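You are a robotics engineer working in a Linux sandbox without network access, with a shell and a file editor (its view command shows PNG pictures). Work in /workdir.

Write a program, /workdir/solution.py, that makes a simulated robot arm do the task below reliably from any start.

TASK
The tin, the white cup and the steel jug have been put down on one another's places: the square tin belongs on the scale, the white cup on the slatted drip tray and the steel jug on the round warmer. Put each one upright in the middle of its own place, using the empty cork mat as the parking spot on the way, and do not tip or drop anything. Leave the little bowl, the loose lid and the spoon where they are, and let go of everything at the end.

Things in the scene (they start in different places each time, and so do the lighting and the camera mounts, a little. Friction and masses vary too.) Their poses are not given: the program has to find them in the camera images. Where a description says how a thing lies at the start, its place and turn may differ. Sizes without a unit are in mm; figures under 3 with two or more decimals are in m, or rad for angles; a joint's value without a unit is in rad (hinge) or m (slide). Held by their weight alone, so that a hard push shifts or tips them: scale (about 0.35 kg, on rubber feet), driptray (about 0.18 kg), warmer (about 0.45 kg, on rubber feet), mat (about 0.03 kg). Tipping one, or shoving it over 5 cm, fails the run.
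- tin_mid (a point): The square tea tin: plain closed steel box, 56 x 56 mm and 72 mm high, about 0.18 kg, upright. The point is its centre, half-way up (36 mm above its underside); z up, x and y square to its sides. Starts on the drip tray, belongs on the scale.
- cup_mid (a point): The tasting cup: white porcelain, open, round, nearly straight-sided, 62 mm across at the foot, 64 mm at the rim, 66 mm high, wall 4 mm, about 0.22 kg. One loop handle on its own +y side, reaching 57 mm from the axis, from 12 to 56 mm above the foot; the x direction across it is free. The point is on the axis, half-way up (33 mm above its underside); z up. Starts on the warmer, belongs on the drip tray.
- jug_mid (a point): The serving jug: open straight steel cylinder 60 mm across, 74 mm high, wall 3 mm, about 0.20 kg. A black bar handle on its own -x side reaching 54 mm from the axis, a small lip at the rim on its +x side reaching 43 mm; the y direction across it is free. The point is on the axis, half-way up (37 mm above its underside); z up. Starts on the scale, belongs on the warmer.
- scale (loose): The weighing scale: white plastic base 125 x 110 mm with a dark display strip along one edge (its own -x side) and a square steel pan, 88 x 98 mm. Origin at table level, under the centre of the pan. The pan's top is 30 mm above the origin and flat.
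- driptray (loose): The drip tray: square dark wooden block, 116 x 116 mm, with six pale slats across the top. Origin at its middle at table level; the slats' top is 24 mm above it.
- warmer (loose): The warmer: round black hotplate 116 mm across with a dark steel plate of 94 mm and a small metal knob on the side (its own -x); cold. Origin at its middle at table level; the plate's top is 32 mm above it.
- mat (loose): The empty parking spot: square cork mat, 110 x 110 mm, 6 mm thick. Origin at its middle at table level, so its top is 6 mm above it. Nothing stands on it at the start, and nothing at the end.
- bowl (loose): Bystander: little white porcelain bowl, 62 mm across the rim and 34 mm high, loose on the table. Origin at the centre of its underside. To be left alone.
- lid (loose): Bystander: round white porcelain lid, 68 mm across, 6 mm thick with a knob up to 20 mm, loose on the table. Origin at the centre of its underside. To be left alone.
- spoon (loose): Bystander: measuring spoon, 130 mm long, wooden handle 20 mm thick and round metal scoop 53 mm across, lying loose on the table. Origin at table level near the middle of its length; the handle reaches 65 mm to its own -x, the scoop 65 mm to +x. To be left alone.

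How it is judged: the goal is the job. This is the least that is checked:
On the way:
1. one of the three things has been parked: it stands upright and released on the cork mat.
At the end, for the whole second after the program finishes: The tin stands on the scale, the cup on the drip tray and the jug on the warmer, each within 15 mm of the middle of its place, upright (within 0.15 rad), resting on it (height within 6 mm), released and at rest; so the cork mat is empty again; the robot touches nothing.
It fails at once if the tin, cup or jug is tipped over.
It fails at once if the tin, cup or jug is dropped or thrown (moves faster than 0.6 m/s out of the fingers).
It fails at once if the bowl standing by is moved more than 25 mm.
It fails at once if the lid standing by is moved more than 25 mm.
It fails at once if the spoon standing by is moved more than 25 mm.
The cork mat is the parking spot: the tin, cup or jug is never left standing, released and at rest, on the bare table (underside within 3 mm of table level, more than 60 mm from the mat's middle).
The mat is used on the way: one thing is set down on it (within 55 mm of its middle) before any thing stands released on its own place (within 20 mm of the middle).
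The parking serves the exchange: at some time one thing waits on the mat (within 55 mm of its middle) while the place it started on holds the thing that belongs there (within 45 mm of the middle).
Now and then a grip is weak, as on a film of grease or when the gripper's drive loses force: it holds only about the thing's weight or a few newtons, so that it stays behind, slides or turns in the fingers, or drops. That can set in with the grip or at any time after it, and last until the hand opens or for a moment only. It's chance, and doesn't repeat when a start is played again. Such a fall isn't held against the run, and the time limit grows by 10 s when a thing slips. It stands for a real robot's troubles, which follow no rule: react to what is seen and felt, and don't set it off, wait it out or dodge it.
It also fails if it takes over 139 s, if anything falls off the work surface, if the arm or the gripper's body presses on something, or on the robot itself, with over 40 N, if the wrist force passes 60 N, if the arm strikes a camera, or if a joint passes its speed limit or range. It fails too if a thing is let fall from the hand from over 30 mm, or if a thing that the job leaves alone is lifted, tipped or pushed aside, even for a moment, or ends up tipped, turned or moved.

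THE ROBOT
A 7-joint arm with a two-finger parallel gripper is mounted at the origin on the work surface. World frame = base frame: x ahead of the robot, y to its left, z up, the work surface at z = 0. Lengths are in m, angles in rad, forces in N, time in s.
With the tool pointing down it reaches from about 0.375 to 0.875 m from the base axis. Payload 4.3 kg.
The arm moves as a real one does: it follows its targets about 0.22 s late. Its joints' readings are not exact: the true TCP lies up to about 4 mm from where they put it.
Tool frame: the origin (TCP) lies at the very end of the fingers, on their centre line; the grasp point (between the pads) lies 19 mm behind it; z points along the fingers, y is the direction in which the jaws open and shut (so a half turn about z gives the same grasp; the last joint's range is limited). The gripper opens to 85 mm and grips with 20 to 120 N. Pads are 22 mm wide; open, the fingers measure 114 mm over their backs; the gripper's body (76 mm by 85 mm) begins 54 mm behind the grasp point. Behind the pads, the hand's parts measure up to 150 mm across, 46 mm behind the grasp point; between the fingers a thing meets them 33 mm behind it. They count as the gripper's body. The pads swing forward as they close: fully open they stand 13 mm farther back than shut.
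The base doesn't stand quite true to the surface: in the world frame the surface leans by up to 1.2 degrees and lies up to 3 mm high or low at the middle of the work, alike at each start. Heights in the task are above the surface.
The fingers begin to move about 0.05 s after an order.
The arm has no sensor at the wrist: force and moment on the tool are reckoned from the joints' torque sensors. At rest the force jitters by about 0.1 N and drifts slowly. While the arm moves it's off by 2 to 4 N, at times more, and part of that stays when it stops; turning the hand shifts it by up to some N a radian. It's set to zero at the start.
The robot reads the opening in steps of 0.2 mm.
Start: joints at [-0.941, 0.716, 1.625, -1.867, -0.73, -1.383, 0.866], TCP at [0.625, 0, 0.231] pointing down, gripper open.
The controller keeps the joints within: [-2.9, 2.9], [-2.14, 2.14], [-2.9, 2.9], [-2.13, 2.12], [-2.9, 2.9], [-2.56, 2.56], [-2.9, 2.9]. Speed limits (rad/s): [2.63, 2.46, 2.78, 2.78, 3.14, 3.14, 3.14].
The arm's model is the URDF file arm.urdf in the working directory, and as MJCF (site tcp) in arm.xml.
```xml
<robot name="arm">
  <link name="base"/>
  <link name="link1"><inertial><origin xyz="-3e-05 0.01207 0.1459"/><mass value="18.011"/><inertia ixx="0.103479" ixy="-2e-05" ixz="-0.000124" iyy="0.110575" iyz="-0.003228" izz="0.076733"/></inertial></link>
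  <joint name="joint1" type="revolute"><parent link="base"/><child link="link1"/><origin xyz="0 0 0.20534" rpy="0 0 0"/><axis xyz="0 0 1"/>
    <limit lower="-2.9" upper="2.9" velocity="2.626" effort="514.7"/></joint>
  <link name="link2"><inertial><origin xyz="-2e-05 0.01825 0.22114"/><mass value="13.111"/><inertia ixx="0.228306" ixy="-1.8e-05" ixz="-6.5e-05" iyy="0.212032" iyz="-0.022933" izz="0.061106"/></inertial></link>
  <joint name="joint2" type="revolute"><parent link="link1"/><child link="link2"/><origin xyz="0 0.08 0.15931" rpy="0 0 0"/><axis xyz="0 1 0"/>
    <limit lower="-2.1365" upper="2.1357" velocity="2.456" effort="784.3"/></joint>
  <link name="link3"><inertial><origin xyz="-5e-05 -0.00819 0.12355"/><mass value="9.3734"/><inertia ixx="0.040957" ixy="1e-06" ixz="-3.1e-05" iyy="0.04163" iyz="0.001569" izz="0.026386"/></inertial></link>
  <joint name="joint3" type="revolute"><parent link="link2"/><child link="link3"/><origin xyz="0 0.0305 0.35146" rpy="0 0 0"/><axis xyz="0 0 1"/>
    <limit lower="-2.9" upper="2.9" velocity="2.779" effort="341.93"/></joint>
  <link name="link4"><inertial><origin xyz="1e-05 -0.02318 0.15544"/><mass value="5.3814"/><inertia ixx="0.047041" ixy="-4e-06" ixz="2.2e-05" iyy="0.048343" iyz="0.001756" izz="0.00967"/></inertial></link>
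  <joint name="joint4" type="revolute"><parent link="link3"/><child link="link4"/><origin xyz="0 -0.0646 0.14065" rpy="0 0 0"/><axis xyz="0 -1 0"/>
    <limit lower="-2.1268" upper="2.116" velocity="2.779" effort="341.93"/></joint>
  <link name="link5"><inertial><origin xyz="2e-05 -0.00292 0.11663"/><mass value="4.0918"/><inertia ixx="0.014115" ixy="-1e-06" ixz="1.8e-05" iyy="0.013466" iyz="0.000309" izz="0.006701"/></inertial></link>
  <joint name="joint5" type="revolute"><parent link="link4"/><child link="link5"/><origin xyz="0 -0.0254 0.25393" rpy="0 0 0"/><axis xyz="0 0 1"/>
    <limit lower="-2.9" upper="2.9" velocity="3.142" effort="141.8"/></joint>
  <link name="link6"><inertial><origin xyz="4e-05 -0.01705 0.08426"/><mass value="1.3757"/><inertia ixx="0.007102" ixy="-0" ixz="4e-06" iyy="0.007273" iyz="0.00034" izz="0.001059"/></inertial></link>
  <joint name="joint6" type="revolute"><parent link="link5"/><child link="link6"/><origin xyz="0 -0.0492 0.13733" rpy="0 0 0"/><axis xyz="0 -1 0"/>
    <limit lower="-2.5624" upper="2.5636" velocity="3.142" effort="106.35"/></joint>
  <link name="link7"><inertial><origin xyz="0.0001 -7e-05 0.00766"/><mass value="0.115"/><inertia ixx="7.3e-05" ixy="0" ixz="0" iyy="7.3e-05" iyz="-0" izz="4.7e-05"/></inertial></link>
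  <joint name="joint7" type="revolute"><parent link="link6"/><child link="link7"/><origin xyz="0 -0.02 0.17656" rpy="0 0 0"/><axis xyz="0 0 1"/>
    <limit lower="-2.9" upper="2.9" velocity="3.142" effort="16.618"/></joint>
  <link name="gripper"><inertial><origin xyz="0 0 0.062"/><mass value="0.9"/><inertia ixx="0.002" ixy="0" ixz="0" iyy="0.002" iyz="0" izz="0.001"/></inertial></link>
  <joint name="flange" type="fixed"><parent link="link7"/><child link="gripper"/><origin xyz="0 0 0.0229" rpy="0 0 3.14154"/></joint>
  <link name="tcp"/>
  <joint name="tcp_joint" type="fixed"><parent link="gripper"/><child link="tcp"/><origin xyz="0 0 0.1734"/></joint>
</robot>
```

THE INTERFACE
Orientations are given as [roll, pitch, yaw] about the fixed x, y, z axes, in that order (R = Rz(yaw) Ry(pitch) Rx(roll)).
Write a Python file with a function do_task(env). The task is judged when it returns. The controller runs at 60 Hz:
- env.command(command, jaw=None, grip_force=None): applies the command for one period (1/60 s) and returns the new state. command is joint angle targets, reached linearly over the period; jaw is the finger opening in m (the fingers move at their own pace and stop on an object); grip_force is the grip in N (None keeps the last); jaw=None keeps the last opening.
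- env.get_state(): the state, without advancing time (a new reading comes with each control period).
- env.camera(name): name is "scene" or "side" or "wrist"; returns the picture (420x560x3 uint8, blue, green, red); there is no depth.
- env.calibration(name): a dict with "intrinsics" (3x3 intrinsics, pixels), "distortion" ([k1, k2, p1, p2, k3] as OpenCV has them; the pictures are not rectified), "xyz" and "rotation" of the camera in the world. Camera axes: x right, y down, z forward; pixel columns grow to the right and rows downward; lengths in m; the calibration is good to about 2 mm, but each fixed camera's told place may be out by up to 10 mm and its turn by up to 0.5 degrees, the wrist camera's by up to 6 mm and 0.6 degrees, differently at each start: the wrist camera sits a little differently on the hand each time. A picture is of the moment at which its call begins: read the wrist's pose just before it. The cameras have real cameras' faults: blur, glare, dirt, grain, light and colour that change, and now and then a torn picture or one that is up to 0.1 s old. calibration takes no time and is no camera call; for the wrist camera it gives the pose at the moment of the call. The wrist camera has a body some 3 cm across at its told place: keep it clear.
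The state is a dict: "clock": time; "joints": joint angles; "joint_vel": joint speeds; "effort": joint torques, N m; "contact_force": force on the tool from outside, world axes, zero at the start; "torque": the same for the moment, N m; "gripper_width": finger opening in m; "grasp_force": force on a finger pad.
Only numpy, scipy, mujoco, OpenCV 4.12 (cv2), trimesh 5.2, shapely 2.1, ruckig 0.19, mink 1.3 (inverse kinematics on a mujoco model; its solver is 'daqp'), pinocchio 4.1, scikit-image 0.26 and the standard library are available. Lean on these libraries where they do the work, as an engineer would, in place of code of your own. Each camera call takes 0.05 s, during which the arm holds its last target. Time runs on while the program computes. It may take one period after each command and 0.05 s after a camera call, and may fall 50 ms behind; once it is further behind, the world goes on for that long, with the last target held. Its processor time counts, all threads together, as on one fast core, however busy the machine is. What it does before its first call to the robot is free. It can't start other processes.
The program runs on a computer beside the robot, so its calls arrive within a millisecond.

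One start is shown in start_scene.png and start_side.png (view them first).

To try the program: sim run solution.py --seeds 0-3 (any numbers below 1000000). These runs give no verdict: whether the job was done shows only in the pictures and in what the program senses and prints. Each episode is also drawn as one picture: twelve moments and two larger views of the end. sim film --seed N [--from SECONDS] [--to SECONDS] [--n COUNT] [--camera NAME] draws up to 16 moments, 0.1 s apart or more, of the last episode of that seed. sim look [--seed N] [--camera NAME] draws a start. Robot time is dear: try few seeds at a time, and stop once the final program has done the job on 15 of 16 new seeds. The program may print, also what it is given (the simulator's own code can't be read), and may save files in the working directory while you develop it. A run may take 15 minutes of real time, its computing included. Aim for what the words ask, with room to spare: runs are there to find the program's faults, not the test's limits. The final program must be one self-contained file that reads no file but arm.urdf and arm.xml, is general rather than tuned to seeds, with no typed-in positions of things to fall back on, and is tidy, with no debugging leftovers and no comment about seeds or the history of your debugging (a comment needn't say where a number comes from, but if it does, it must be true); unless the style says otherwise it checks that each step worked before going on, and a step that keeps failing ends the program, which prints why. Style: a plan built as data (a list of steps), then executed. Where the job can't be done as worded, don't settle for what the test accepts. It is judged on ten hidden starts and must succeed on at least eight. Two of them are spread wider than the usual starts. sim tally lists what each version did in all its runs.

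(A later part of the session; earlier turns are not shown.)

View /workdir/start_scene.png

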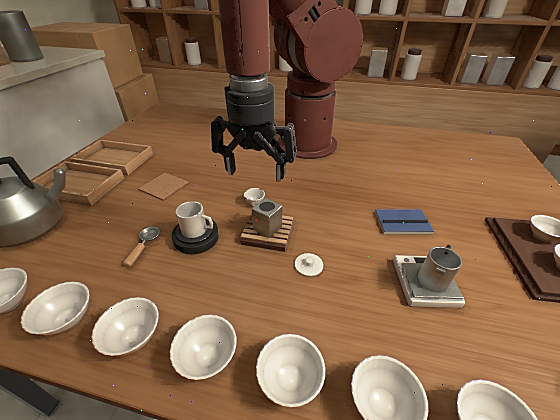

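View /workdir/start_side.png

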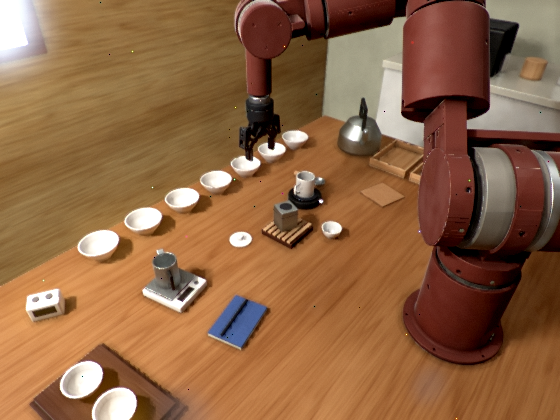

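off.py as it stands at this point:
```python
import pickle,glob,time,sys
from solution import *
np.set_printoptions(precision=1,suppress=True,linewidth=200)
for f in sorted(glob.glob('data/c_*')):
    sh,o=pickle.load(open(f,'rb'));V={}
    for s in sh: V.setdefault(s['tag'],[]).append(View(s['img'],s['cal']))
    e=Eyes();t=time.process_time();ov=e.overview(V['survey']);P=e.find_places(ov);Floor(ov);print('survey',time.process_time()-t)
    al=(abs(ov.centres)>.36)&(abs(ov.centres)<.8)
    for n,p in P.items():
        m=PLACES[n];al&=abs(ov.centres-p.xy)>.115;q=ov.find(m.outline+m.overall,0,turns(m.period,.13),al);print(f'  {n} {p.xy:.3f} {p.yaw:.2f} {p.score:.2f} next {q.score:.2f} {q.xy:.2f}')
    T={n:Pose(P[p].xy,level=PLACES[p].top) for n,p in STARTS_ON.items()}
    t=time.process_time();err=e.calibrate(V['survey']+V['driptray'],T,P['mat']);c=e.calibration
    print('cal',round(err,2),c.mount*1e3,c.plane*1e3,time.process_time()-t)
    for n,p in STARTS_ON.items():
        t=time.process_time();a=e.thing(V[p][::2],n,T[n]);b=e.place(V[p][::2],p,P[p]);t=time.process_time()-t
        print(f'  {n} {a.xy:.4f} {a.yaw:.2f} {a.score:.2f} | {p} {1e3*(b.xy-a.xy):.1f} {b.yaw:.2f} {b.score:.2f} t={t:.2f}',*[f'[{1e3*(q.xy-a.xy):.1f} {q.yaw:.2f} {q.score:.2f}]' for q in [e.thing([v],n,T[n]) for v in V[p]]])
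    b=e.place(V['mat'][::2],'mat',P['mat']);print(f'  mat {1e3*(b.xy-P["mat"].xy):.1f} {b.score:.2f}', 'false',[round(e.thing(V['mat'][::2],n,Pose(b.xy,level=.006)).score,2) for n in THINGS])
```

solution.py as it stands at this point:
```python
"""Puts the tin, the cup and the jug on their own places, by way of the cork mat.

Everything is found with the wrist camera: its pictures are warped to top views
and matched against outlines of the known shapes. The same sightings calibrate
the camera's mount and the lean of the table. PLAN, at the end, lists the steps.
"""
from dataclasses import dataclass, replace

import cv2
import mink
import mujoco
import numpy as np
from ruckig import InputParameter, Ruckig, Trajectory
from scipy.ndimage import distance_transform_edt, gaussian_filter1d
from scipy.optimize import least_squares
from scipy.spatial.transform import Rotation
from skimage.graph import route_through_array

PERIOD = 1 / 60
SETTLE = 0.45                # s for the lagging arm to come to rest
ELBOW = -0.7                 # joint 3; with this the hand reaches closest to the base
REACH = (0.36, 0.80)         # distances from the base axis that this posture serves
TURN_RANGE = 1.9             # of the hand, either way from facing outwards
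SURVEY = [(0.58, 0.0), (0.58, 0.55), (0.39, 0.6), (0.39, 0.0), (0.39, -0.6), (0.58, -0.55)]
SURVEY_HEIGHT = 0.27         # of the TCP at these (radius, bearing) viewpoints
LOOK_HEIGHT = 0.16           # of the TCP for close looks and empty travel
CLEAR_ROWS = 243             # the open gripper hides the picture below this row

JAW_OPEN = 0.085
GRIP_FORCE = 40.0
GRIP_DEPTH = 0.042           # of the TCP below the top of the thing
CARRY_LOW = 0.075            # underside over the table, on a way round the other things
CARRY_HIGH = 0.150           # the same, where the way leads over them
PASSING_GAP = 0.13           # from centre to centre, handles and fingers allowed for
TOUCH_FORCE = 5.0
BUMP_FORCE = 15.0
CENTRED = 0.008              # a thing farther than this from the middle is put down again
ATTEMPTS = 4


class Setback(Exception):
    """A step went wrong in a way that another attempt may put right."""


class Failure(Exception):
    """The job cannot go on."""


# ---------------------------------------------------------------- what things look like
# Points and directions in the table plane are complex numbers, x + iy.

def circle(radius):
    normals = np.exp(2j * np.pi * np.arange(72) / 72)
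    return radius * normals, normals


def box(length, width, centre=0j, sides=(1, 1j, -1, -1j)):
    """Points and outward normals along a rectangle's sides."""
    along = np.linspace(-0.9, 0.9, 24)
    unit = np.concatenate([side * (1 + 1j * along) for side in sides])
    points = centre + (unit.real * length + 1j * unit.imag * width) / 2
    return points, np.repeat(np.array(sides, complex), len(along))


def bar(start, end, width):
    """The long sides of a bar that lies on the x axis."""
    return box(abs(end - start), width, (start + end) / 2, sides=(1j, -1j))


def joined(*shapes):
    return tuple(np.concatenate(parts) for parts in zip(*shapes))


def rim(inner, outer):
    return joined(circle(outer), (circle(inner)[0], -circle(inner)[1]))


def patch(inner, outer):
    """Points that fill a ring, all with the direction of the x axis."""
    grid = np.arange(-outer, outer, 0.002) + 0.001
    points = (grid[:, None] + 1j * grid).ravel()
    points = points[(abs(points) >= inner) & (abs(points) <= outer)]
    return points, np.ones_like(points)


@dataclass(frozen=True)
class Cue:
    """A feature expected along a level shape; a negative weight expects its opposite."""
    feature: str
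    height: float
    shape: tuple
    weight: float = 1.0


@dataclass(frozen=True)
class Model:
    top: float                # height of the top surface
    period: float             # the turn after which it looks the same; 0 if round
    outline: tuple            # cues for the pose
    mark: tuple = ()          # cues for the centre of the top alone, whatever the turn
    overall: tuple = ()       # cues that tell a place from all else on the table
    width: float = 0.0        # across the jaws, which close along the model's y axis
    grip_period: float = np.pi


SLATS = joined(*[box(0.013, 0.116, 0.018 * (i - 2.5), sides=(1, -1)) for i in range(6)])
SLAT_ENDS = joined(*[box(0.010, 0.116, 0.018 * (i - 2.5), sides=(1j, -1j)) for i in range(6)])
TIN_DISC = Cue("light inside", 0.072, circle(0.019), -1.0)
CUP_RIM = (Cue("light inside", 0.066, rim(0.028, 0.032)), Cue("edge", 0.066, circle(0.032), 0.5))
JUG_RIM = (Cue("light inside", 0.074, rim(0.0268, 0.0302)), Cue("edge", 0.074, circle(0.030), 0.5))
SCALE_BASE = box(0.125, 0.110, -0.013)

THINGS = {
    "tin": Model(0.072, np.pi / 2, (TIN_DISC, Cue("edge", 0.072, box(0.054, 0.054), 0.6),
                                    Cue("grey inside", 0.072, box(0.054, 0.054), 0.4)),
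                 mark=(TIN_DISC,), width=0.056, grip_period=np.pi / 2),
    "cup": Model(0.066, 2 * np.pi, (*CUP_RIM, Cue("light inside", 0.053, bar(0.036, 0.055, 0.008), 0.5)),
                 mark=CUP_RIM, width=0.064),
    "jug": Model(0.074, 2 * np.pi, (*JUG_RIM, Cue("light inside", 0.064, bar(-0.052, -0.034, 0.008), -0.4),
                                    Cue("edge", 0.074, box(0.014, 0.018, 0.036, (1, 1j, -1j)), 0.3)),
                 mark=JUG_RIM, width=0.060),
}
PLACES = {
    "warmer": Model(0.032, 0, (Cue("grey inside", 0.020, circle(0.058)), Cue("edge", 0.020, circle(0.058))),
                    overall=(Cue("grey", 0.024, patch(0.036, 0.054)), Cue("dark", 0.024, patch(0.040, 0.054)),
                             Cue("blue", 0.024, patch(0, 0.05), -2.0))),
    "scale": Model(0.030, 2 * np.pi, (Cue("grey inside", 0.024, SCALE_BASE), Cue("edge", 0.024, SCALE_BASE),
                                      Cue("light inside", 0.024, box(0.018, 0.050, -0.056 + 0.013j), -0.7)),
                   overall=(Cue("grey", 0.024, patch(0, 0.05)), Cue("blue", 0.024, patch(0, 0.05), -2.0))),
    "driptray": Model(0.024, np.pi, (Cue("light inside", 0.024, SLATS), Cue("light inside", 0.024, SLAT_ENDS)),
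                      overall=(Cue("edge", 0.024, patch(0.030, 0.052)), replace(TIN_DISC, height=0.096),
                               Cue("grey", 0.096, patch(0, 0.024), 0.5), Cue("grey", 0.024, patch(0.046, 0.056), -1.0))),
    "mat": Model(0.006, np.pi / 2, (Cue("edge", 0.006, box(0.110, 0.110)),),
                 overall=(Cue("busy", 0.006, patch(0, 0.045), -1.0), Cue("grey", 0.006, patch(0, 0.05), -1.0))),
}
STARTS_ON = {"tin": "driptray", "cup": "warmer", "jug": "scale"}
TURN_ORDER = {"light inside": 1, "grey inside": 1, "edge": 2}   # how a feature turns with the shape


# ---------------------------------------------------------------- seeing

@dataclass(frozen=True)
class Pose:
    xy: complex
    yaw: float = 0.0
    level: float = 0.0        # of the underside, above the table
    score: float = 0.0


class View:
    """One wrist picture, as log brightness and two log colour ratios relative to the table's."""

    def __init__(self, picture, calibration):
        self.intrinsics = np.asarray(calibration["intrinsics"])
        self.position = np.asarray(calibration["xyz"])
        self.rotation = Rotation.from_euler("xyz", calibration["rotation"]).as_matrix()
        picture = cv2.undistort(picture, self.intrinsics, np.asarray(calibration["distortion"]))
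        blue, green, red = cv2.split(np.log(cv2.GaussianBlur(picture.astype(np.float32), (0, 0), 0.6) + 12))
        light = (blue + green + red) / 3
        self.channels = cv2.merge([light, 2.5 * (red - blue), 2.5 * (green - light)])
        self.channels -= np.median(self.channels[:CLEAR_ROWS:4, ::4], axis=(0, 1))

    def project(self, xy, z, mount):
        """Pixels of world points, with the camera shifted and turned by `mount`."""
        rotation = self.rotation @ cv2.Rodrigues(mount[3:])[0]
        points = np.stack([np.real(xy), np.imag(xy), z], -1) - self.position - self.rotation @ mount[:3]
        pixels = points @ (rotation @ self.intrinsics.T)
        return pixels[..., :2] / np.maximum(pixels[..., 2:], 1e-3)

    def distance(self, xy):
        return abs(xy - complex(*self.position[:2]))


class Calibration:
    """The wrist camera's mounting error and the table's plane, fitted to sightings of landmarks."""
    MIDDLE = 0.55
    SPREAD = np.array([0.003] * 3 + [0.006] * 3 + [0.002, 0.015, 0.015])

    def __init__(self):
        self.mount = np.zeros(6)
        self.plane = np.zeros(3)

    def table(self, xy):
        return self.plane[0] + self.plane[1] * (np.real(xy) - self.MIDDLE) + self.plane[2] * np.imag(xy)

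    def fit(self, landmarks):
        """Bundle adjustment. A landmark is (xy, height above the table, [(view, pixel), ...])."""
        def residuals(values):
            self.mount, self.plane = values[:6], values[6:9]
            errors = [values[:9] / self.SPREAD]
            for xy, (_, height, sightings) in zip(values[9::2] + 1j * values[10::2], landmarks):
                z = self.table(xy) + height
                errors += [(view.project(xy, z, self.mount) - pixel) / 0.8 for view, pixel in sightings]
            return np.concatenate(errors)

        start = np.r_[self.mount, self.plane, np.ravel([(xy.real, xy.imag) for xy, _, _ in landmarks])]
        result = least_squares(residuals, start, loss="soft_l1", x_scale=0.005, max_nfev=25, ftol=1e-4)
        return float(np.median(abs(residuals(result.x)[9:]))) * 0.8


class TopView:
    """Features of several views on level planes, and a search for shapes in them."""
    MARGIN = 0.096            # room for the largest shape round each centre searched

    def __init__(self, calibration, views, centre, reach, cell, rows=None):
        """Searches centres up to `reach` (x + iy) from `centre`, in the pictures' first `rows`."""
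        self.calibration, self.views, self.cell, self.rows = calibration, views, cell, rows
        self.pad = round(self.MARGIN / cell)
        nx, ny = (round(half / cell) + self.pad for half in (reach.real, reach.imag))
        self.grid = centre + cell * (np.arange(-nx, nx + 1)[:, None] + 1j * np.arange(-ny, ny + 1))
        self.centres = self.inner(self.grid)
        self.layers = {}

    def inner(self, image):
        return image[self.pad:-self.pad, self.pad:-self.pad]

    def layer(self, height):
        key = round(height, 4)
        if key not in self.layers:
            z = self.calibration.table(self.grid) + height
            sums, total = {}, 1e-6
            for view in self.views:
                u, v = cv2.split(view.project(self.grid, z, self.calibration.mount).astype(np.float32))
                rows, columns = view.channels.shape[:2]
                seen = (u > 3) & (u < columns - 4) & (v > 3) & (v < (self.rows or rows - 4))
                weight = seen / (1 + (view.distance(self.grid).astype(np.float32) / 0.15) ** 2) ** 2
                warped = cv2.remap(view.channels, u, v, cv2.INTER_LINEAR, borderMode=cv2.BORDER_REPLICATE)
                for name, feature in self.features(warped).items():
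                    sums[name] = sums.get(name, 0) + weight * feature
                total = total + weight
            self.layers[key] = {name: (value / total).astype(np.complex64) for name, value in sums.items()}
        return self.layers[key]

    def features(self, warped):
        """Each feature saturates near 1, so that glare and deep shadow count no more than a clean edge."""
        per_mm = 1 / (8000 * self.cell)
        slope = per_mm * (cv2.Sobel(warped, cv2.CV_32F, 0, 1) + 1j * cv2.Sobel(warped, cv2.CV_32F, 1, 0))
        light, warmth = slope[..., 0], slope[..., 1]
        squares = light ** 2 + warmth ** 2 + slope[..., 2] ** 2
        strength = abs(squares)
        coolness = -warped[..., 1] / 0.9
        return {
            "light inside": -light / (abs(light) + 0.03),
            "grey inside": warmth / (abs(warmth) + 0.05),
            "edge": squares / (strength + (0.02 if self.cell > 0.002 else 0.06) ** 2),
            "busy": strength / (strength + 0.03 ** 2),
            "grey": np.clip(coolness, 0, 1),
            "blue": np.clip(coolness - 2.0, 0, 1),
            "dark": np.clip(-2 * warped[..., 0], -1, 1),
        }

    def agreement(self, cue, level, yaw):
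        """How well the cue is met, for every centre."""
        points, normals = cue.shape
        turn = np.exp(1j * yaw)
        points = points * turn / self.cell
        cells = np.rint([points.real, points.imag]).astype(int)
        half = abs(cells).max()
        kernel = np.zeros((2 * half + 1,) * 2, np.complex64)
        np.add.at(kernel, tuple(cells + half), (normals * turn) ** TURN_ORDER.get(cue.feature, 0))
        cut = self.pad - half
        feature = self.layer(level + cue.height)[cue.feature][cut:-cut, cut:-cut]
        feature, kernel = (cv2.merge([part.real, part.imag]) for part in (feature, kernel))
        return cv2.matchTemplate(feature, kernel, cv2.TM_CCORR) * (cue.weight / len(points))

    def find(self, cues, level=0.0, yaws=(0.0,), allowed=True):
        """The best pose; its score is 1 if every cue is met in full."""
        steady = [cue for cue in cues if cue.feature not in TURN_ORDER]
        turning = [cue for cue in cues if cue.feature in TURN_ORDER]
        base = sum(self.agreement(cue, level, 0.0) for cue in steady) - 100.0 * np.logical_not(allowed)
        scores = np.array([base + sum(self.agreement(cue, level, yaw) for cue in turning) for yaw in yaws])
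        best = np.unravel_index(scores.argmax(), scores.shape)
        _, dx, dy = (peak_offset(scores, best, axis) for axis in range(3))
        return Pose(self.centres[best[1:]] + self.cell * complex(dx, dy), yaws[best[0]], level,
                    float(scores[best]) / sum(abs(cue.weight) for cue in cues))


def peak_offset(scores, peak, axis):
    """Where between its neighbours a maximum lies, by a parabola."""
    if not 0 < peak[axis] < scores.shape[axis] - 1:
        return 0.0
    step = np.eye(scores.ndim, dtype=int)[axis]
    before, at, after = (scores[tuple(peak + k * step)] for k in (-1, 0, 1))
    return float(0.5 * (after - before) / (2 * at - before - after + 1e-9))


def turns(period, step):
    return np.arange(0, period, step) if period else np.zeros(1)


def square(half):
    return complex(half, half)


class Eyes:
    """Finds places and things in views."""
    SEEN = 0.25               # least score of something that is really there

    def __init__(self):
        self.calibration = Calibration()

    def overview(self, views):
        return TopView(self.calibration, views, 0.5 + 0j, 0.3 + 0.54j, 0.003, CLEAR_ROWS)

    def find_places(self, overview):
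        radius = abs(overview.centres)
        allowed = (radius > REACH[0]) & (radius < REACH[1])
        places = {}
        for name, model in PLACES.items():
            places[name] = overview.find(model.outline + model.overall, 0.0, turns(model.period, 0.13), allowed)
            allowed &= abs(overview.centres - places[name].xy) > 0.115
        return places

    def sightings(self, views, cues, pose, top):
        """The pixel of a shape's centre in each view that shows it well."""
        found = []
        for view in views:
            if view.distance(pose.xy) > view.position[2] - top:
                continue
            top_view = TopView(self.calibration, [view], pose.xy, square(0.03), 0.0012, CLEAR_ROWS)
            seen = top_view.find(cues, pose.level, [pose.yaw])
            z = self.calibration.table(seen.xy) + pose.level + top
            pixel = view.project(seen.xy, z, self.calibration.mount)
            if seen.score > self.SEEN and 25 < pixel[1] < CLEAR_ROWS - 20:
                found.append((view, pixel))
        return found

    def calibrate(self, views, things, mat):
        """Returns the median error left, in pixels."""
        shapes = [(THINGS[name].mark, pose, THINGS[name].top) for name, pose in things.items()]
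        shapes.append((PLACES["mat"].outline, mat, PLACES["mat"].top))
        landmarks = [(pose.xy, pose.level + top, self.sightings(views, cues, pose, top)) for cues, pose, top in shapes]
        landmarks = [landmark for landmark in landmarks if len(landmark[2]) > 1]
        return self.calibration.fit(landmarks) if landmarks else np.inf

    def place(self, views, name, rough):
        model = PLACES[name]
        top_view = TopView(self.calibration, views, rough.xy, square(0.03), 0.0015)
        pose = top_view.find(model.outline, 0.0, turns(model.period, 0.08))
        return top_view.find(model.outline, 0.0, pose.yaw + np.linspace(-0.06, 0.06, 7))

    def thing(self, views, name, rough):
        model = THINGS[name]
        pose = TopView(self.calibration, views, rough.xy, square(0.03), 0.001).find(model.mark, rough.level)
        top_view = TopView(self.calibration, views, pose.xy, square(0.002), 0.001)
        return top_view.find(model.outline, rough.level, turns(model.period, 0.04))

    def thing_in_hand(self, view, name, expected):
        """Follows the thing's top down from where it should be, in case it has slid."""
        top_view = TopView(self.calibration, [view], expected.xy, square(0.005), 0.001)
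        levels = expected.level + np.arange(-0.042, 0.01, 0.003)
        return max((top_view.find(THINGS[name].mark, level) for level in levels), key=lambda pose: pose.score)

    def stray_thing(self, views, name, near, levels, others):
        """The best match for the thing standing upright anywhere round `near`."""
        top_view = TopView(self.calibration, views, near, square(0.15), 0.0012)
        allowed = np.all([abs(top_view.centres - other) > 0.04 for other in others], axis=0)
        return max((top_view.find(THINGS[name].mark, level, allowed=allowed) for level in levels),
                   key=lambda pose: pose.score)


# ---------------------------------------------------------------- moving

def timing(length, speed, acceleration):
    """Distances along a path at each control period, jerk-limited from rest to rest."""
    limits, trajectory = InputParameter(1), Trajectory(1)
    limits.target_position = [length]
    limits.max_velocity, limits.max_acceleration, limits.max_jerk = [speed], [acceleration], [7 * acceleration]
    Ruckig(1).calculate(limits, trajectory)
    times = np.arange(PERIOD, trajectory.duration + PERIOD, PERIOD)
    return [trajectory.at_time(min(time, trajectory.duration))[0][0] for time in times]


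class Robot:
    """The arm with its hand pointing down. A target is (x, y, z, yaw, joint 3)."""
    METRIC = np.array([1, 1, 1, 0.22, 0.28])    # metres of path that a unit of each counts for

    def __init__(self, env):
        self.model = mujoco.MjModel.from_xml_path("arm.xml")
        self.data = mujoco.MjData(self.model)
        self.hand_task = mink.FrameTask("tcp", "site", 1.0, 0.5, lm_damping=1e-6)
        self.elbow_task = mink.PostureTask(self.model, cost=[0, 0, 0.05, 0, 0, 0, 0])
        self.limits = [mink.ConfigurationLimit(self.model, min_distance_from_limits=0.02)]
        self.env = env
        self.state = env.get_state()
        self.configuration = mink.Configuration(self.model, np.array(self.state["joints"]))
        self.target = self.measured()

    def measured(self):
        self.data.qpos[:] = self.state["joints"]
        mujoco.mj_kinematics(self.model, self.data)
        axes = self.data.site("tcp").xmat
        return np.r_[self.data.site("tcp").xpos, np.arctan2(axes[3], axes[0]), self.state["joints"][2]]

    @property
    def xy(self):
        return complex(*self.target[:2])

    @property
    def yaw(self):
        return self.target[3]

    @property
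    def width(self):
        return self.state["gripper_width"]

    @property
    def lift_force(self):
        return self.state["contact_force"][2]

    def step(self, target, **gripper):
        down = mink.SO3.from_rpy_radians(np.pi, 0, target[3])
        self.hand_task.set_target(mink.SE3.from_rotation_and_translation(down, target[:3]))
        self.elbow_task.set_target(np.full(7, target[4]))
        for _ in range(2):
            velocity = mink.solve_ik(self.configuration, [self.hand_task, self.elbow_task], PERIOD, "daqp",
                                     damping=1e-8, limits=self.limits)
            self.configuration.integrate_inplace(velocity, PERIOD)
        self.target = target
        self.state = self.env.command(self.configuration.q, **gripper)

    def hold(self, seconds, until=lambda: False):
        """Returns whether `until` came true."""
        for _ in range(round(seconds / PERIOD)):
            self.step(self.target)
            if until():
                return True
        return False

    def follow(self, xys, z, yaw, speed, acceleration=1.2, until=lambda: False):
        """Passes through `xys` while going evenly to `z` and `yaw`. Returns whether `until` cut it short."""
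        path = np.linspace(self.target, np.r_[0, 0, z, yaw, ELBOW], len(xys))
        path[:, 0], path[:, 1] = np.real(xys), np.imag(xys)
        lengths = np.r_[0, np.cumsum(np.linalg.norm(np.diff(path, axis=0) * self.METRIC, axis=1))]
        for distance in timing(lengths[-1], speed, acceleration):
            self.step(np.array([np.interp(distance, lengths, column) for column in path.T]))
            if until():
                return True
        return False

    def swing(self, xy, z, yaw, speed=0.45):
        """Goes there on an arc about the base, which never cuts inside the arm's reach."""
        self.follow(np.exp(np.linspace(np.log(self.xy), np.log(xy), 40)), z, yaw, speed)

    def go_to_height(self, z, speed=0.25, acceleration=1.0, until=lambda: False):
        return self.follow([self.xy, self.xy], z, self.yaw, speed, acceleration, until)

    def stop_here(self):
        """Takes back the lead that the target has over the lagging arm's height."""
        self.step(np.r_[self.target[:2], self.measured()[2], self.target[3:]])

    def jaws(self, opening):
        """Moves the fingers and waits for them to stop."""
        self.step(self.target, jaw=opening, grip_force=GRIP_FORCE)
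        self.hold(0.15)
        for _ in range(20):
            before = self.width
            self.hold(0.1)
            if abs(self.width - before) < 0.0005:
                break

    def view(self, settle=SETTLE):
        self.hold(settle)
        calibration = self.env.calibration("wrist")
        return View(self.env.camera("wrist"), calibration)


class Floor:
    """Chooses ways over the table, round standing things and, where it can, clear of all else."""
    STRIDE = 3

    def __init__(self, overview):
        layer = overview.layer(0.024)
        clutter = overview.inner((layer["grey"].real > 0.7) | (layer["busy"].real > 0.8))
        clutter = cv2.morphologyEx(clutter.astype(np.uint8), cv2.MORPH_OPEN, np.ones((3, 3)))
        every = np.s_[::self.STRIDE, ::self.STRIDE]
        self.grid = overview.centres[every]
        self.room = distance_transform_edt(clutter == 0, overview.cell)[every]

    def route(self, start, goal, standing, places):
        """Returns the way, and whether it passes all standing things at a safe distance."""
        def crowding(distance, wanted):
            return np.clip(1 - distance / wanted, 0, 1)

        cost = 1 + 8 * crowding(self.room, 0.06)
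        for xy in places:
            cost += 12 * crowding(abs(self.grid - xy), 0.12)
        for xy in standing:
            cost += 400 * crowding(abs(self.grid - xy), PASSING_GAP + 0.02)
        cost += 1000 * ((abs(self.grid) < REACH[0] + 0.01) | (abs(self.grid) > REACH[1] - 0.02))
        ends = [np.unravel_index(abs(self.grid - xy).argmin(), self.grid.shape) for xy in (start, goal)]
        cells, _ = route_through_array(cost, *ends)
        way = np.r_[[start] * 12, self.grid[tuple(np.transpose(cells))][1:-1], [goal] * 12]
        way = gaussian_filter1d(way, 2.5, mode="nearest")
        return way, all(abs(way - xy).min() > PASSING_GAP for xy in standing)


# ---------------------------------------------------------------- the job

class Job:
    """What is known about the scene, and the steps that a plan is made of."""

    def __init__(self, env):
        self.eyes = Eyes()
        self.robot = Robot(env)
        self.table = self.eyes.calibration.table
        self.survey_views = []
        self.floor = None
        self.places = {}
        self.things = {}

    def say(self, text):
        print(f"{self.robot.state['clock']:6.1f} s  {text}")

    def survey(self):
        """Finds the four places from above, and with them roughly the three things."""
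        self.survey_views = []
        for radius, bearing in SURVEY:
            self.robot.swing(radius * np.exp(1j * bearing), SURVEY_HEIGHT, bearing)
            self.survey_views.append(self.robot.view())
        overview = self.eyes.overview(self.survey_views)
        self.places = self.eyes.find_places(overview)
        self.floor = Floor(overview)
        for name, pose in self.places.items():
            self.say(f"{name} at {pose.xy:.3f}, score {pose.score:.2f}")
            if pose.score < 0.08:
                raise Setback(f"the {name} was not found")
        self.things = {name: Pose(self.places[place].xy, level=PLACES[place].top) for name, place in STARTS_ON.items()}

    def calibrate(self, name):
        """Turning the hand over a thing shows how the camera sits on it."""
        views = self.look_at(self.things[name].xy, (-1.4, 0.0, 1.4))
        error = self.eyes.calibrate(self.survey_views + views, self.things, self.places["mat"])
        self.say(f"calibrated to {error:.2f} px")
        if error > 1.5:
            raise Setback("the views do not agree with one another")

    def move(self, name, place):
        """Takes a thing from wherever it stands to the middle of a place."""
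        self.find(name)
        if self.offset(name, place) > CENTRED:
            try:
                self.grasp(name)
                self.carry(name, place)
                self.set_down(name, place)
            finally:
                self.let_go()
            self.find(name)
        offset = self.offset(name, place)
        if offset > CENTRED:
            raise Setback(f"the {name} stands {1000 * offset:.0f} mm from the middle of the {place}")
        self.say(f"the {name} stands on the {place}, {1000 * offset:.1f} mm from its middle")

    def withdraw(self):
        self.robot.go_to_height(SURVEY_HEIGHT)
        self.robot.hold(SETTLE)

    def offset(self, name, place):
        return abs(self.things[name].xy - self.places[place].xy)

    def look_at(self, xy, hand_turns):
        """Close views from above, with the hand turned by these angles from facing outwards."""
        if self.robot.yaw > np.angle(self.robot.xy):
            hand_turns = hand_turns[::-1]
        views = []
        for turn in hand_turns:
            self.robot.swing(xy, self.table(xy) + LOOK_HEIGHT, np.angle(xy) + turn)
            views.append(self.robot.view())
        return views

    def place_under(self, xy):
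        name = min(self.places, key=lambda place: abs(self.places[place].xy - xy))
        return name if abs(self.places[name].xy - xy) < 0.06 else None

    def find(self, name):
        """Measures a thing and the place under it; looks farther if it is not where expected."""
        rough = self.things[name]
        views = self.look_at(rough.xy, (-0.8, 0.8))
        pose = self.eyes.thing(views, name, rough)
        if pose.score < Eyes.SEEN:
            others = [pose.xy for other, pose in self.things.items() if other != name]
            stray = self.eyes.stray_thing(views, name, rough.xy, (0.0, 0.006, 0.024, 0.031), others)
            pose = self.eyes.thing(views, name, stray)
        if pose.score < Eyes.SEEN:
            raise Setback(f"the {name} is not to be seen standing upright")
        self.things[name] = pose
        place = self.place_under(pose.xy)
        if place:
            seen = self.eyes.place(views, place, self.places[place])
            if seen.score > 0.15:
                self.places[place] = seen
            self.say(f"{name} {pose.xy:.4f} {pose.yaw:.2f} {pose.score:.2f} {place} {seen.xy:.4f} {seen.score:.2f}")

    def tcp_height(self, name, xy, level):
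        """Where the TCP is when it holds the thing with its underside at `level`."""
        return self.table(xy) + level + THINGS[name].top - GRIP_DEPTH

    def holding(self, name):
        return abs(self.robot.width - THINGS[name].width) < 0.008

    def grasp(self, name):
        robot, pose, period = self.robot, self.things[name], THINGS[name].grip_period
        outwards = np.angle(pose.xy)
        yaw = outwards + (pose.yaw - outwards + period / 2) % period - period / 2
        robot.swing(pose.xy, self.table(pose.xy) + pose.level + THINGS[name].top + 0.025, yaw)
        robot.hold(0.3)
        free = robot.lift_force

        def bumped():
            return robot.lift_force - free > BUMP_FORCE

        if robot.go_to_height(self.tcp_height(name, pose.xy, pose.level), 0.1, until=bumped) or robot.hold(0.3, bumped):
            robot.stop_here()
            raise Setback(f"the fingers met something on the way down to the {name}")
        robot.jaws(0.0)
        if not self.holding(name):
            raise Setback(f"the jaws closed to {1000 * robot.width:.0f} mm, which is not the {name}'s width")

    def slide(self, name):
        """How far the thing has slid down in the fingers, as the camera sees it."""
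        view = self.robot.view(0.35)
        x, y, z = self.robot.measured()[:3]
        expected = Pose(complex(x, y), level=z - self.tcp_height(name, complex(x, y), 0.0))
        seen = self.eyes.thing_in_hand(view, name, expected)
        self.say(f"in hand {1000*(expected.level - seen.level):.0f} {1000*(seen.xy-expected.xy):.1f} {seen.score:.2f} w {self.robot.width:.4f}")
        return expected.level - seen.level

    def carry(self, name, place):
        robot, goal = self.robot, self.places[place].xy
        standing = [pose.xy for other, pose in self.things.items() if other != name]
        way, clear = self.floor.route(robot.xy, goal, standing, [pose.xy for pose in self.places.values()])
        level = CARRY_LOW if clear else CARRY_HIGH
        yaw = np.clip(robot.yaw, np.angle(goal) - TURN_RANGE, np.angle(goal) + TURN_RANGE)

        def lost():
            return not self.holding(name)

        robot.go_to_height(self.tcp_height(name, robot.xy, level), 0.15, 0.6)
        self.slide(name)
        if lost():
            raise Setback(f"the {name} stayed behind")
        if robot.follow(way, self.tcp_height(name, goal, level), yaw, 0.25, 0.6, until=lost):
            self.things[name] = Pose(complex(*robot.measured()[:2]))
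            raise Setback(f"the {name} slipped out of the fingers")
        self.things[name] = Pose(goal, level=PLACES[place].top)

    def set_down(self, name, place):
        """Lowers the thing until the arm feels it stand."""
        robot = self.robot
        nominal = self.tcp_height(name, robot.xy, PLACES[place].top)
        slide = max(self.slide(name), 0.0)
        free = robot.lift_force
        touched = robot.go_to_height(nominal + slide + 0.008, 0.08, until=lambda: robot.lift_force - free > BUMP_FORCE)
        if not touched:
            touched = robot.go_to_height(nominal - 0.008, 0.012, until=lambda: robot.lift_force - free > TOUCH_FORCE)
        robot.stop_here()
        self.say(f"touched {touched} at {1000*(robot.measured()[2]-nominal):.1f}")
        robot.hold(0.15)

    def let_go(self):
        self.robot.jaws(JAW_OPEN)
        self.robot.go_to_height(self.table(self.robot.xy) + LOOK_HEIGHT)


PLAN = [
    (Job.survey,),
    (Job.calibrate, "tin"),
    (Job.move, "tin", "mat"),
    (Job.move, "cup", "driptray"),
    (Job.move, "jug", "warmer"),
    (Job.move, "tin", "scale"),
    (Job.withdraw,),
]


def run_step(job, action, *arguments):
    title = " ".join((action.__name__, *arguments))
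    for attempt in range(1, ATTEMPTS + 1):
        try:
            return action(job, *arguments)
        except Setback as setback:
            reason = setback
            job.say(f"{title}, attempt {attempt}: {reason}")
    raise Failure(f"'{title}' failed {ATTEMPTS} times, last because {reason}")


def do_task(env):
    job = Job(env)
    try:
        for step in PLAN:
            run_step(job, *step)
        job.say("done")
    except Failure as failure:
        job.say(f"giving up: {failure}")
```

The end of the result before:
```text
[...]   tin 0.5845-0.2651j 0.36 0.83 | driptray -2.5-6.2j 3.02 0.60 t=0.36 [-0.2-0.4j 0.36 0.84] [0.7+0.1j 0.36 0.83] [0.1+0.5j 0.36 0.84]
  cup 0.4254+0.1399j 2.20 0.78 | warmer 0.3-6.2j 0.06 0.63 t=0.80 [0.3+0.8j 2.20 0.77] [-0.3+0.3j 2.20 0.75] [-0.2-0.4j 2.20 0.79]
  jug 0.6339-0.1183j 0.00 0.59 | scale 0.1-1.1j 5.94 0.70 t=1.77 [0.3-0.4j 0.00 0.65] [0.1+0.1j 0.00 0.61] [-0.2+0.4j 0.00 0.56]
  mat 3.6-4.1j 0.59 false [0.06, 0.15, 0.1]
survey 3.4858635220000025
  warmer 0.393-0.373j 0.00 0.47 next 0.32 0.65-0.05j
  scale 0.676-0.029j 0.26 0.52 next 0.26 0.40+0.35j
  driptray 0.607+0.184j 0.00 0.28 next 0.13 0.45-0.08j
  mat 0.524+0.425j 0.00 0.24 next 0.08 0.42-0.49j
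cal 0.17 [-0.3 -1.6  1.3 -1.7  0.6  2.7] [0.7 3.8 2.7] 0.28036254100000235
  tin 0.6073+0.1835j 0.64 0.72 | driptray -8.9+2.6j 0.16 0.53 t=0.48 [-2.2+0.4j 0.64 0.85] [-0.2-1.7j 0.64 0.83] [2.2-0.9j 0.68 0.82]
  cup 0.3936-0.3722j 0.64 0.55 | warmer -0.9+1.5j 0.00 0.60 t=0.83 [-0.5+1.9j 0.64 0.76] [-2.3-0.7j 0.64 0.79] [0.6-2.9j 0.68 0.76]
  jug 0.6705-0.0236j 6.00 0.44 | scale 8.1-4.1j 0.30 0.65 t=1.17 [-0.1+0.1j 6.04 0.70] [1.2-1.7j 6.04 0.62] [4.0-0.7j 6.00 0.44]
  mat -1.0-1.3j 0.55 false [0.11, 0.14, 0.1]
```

```bash
cd /workdir; python - <<'E'
s=open('solution.py').read()
def rep(a,b,n=1):
    global s
    assert s.count(a)>=1,a
    s=s.replace(a,b)
rep('''CLEAR_ROWS = 243             # the open gripper hides the picture below this row
''','''CLEAR_ROWS = 243             # below this row of the picture the gripper hides the table,
FINGER_GAP = (200, 305, 315)  # except between the fingers: left, right, bottom
''')
rep('''    weight: float = 1.0

''','''    weight: float = 1.0

    @property
    def turns(self):
        """Whether turning the shape changes what is expected."""
        points, normals = self.shape
        return self.feature in TURN_ORDER and not np.allclose((points * normals.conj()).imag, 0)

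''')
rep('''TURN_ORDER = {"light inside": 1, "grey inside": 1, "edge": 2}   # how a feature turns with the shape
''','')
rep('''def circle(radius):''','''TURN_ORDER = {"light inside": 1, "grey inside": 1, "edge": 2}   # how a feature turns with the shape


def circle(radius):''')
rep('''    def distance(self, xy):''','''    def shows(self, u, v, margin=4):
        """Whether pixels lie in the picture and clear of the gripper."""
        left, right, bottom = FINGER_GAP
        in_gap = (u > left + margin) & (u < right - margin) & (v < bottom - margin)
        above = (u > margin) & (u < self.channels.shape[1] - margin) & (v < CLEAR_ROWS - margin)
        return (v > margin) & (above | in_gap)

    def distance(self, xy):''')
rep('''cell, rows=None):
        """Searches centres up to `reach` (x + iy) from `centre`, in the pictures' first `rows`."""
        self.calibration, self.views, self.cell, self.rows = calibration, views, cell, rows
        self.pad = round(self.MARGIN / cell)''','''cell, extent):
        """Searches up to `reach` (x + iy) from `centre` for shapes that reach out by less than `extent`."""
        self.calibration, self.views, self.cell = calibration, views, cell
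        self.pad = round(extent / cell) + 2''')
rep('''    MARGIN = 0.096            # room for the largest shape round each centre searched
''','')
rep('''                rows, columns = view.channels.shape[:2]
                seen = (u > 3) & (u < columns - 4) & (v > 3) & (v < (self.rows or rows - 4))
                weight = seen /''','''                weight = view.shows(u, v) /''')
rep('''        steady = [cue for cue in cues if cue.feature not in TURN_ORDER]
        turning = [cue for cue in cues if cue.feature in TURN_ORDER]
''','''        steady = [cue for cue in cues if not cue.turns]
        turning = [cue for cue in cues if cue.turns]
''')
rep('0.003, CLEAR_ROWS)','0.003, PLACE_EXTENT)')
rep('0.0012, CLEAR_ROWS)','0.0012, extent)')
rep('def sightings(self, views, cues, pose, top):','def sightings(self, views, cues, pose, top, extent):')
rep('25 < pixel[1] < CLEAR_ROWS - 20','view.shows(*pixel, margin=20)')
rep('''        shapes = [(THINGS[name].mark, pose, THINGS[name].top) for name, pose in things.items()]
        shapes.append((PLACES["mat"].outline, mat, PLACES["mat"].top))
        landmarks = [(pose.xy, pose.level + top, self.sightings(views, cues, pose, top)) for cues, pose, top in shapes]
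''','''        shapes = [(THINGS[name].mark, pose, THINGS[name].top, MARK_EXTENT) for name, pose in things.items()]
        shapes.append((PLACES["mat"].outline, mat, PLACES["mat"].top, PLACE_EXTENT))
        landmarks = [(pose.xy, pose.level + top, self.sightings(views, cues, pose, top, extent))
                     for cues, pose, top, extent in shapes]
''')
rep('''STARTS_ON =''','''MARK_EXTENT, THING_EXTENT, PLACE_EXTENT = 0.033, 0.057, 0.096    # how far the shapes reach from their centres
STARTS_ON =''')
a=s.index('    def place(self, views');b=s.index('    def thing_in_hand')
s=s[:a]+'''    def place(self, views, name, rough):
        top_view = TopView(self.calibration, views, rough.xy, square(0.027), 0.0015, PLACE_EXTENT)
        return top_view.find(PLACES[name].outline, rough.level, rough.yaw + np.linspace(-0.2, 0.2, 11))

    def best_level(self, views, name, xy, reach, levels, cell=0.001):
        top_view = TopView(self.calibration, views, xy, square(reach), cell, MARK_EXTENT)
        return max((top_view.find(THINGS[name].mark, level) for level in levels), key=lambda pose: pose.score)

    def thing(self, views, name, rough):
        """Measures the centre first, then the level by the views' parallax, then the turn."""
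        model = THINGS[name]
        pose = self.best_level(views, name, rough.xy, 0.03, rough.level + np.linspace(-0.008, 0.008, 5), 0.0012)
        pose = self.best_level(views, name, pose.xy, 0.003, pose.level + np.linspace(-0.003, 0.003, 5))
        top_view = TopView(self.calibration, views, pose.xy, square(0.002), 0.001, THING_EXTENT)
        return top_view.find(model.outline, pose.level, turns(model.period, 0.04))

'''+s[b:]
a=s.index('        top_view = TopView(self.calibration, [view], expected');b=s.index('    def stray_thing')
s=s[:a]+'''        return self.best_level([view], name, expected.xy, 0.004, expected.level + np.arange(-0.042, 0.01, 0.002))

'''+s[b:]
rep('square(0.15), 0.0012)','square(0.15), 0.0012, MARK_EXTENT)')
rep('''            seen = self.eyes.place(views, place, self.places[place])''','''            seen = self.eyes.place(views, place, replace(self.places[place], level=pose.level - PLACES[place].top))''')
rep('''{pose.score:.2f} {place} {seen.xy:.4f}''','''{pose.score:.2f} {place} dz {1000*seen.level:.1f} {seen.xy:.4f}''')
rep("self.things[name] = Pose(goal, level=PLACES[place].top)","self.things[name] = Pose(goal, level=self.top_of(place))")
rep("self.tcp_height(name, robot.xy, PLACES[place].top)","self.tcp_height(name, robot.xy, self.top_of(place))")
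rep('''    def offset(self''','''    def top_of(self, place):
        return self.places[place].level + PLACES[place].top

    def offset(self''')
open('solution.py','w').write(s)
o=open('off.py').read()
o=o.replace("{a.score:.2f} |","{a.score:.2f} dz {1e3*(a.level-T[n].level):.1f} |").replace("e.thing([v],n,T[n])","e.best_level([v],n,a.xy,.01,[a.level])")
open('off.py','w').write(o)
E
OMP_NUM_THREADS=1 python off.py | grep -v next
```

```text
survey 3.592479108
cal 0.18 [ 2.5 -3.4 -3.4 -3.1  3.4  5.9] [-0.7 -3.6 10.2] 0.21630235999999936
  tin 0.5873+0.1968j 0.72 0.84 dz 0.0 | driptray 6.3-3.3j 0.26 0.57 t=0.15 [0.0+0.2j 0.00 0.85] [-0.3-0.3j 0.00 0.84] [0.1-0.5j 0.00 0.84]
  cup 0.5135-0.3128j 1.24 0.78 dz 1.5 | warmer 1.5-6.7j -0.20 0.64 t=0.27 [0.1+0.0j 0.00 0.81] [-0.1-0.2j 0.00 0.79] [0.0+0.1j 0.00 0.78]
  jug 0.6707-0.2214j 6.28 0.54 dz 0.0 | scale 1.7-1.8j 6.02 0.73 t=0.49 [-0.0+0.2j 0.00 0.55] [0.2+0.2j 0.00 0.43] [-0.0+0.2j 0.00 0.66]
  mat 5.1-2.9j 0.73 false [0.08, 0.16, 0.15]
survey 2.7547961070000007
cal 0.17 [-3.5 -0.5  0.8 -1.  -3.3  1.8] [ 0.4 -9.7  2.6] 0.17363750900000063
  tin 0.6890+0.0060j 1.52 0.84 dz 0.0 | driptray -5.3+2.8j 2.73 0.56 t=0.16 [-0.4-0.2j 0.00 0.86] [-0.4-0.2j 0.00 0.87] [-0.0-0.3j 0.00 0.87]
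  cup 0.4328+0.1356j 2.40 0.79 dz 1.5 | warmer -8.4-1.3j -0.20 0.69 t=0.40 [0.2+0.6j 0.00 0.84] [-0.1+0.3j 0.00 0.81] [0.3+0.0j 0.00 0.79]
  jug 0.4417-0.2763j 5.64 0.63 dz 0.0 | scale 5.8-2.5j 6.11 0.66 t=0.77 [0.2+0.2j 0.00 0.81] [0.2-0.2j 0.00 0.63] [-0.3-0.2j 0.00 0.69]
  mat -3.7+4.4j 0.62 false [0.07, 0.15, 0.12]
survey 3.7251112289999995
cal 0.14 [-1.  -0.1  2.2 -3.7  5.5  2.4] [0.8 1.6 0.4] 0.18595842499999904
  tin 0.4765-0.1891j 0.20 0.84 dz 0.0 | driptray 4.3+4.4j 2.82 0.58 t=0.16 [-0.6+0.0j 0.00 0.87] [-0.4-0.2j 0.00 0.89] [-0.1-0.1j 0.00 0.88]
  cup 0.5801+0.3694j 2.08 0.78 dz 2.5 | warmer -8.3-6.4j -0.20 0.71 t=0.33 [-0.2-0.1j 0.00 0.80] [0.1-0.2j 0.00 0.72] [0.2+0.1j 0.00 0.79]
  jug 0.6107+0.1959j 5.68 0.56 dz 0.0 | scale -5.4-4.3j 6.02 0.69 t=0.49 [0.2+0.2j 0.00 0.68] [0.2+0.3j 0.00 0.61] [0.6+0.3j 0.00 0.60]
  mat -2.8-2.0j 0.78 false [0.08, 0.14, 0.11]
survey 3.577972139
cal 0.11 [-1.9 -4.4 -3.1 -0.8 -6.2  1.2] [ -0.6 -14.    5.3] 0.28903185699999767
  tin 0.5853-0.3108j 0.92 0.83 dz 0.0 | driptray -6.5+1.2j 2.86 0.60 t=0.23 [-0.5-0.3j 0.00 0.86] [-0.7-0.4j 0.00 0.86] [-0.5-0.5j 0.00 0.86]
  cup 0.6558-0.1573j 1.68 0.78 dz 0.0 | warmer -1.4+1.0j -0.20 0.65 t=0.37 [0.1-0.1j 0.00 0.83] [0.2-0.1j 0.00 0.80] [0.2+0.2j 0.00 0.74]
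  jug 0.5286+0.0653j 5.48 0.60 dz 1.5 | scale 0.1-6.2j 5.89 0.68 t=0.77 [-0.3-0.1j 0.00 0.77] [0.0-0.3j 0.00 0.54] [-0.3-0.2j 0.00 0.59]
  mat 2.9+5.6j 0.66 false [0.09, 0.14, 0.12]
survey 3.551875525
cal 0.1 [ 4.  -0.4  1.5  2.5  3.8  2.4] [  0.7 -11.1   7.1] 0.29775212100000203
  tin 0.5845-0.2651j 0.36 0.83 dz 0.0 | driptray -2.5-6.1j 3.03 0.59 t=0.21 [-0.3-0.3j 0.00 0.86] [-0.2-0.1j 0.00 0.86] [-0.3-0.1j 0.00 0.88]
  cup 0.4256+0.1399j 2.20 0.78 dz 1.5 | warmer 0.1-6.0j -0.20 0.63 t=0.41 [-0.2-0.3j 0.00 0.81] [-0.1-0.0j 0.00 0.76] [-0.3+0.0j 0.00 0.79]
  jug 0.6339-0.1183j 0.00 0.60 dz 0.0 | scale 0.1-1.2j 5.94 0.70 t=0.77 [-0.2-0.0j 0.00 0.70] [-0.1+0.2j 0.00 0.56] [0.1+0.2j 0.00 0.59]
  mat 3.6-4.2j 0.59 false [0.06, 0.14, 0.11]
survey 4.014461326999999
cal 0.19 [-2.5 -3.3  0.9 -2.7  3.1  2.9] [0.7 4.5 0.6] 0.11503920100000187
  tin 0.6075+0.1838j 0.64 0.84 dz 0.0 | driptray -8.9+2.5j 0.16 0.56 t=0.15 [-0.5+0.1j 0.00 0.87] [-0.4-0.3j 0.00 0.86] [0.0-0.3j 0.00 0.86]
  cup 0.3941-0.3725j 0.64 0.78 dz -1.5 | warmer -0.6+1.9j -0.20 0.64 t=0.28 [-0.0+0.1j 0.00 0.81] [-0.7-0.2j 0.00 0.82] [0.1-0.4j 0.00 0.74]
  jug 0.6724-0.0235j 6.00 0.61 dz -4.0 | scale 6.2-4.1j 0.30 0.66 t=0.51 [-0.0+0.6j 0.00 0.84] [-0.5+0.1j 0.00 0.69] [0.4+0.1j 0.00 0.57]
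  mat 1.1-0.4j 0.67 false [0.08, 0.15, 0.13]
```

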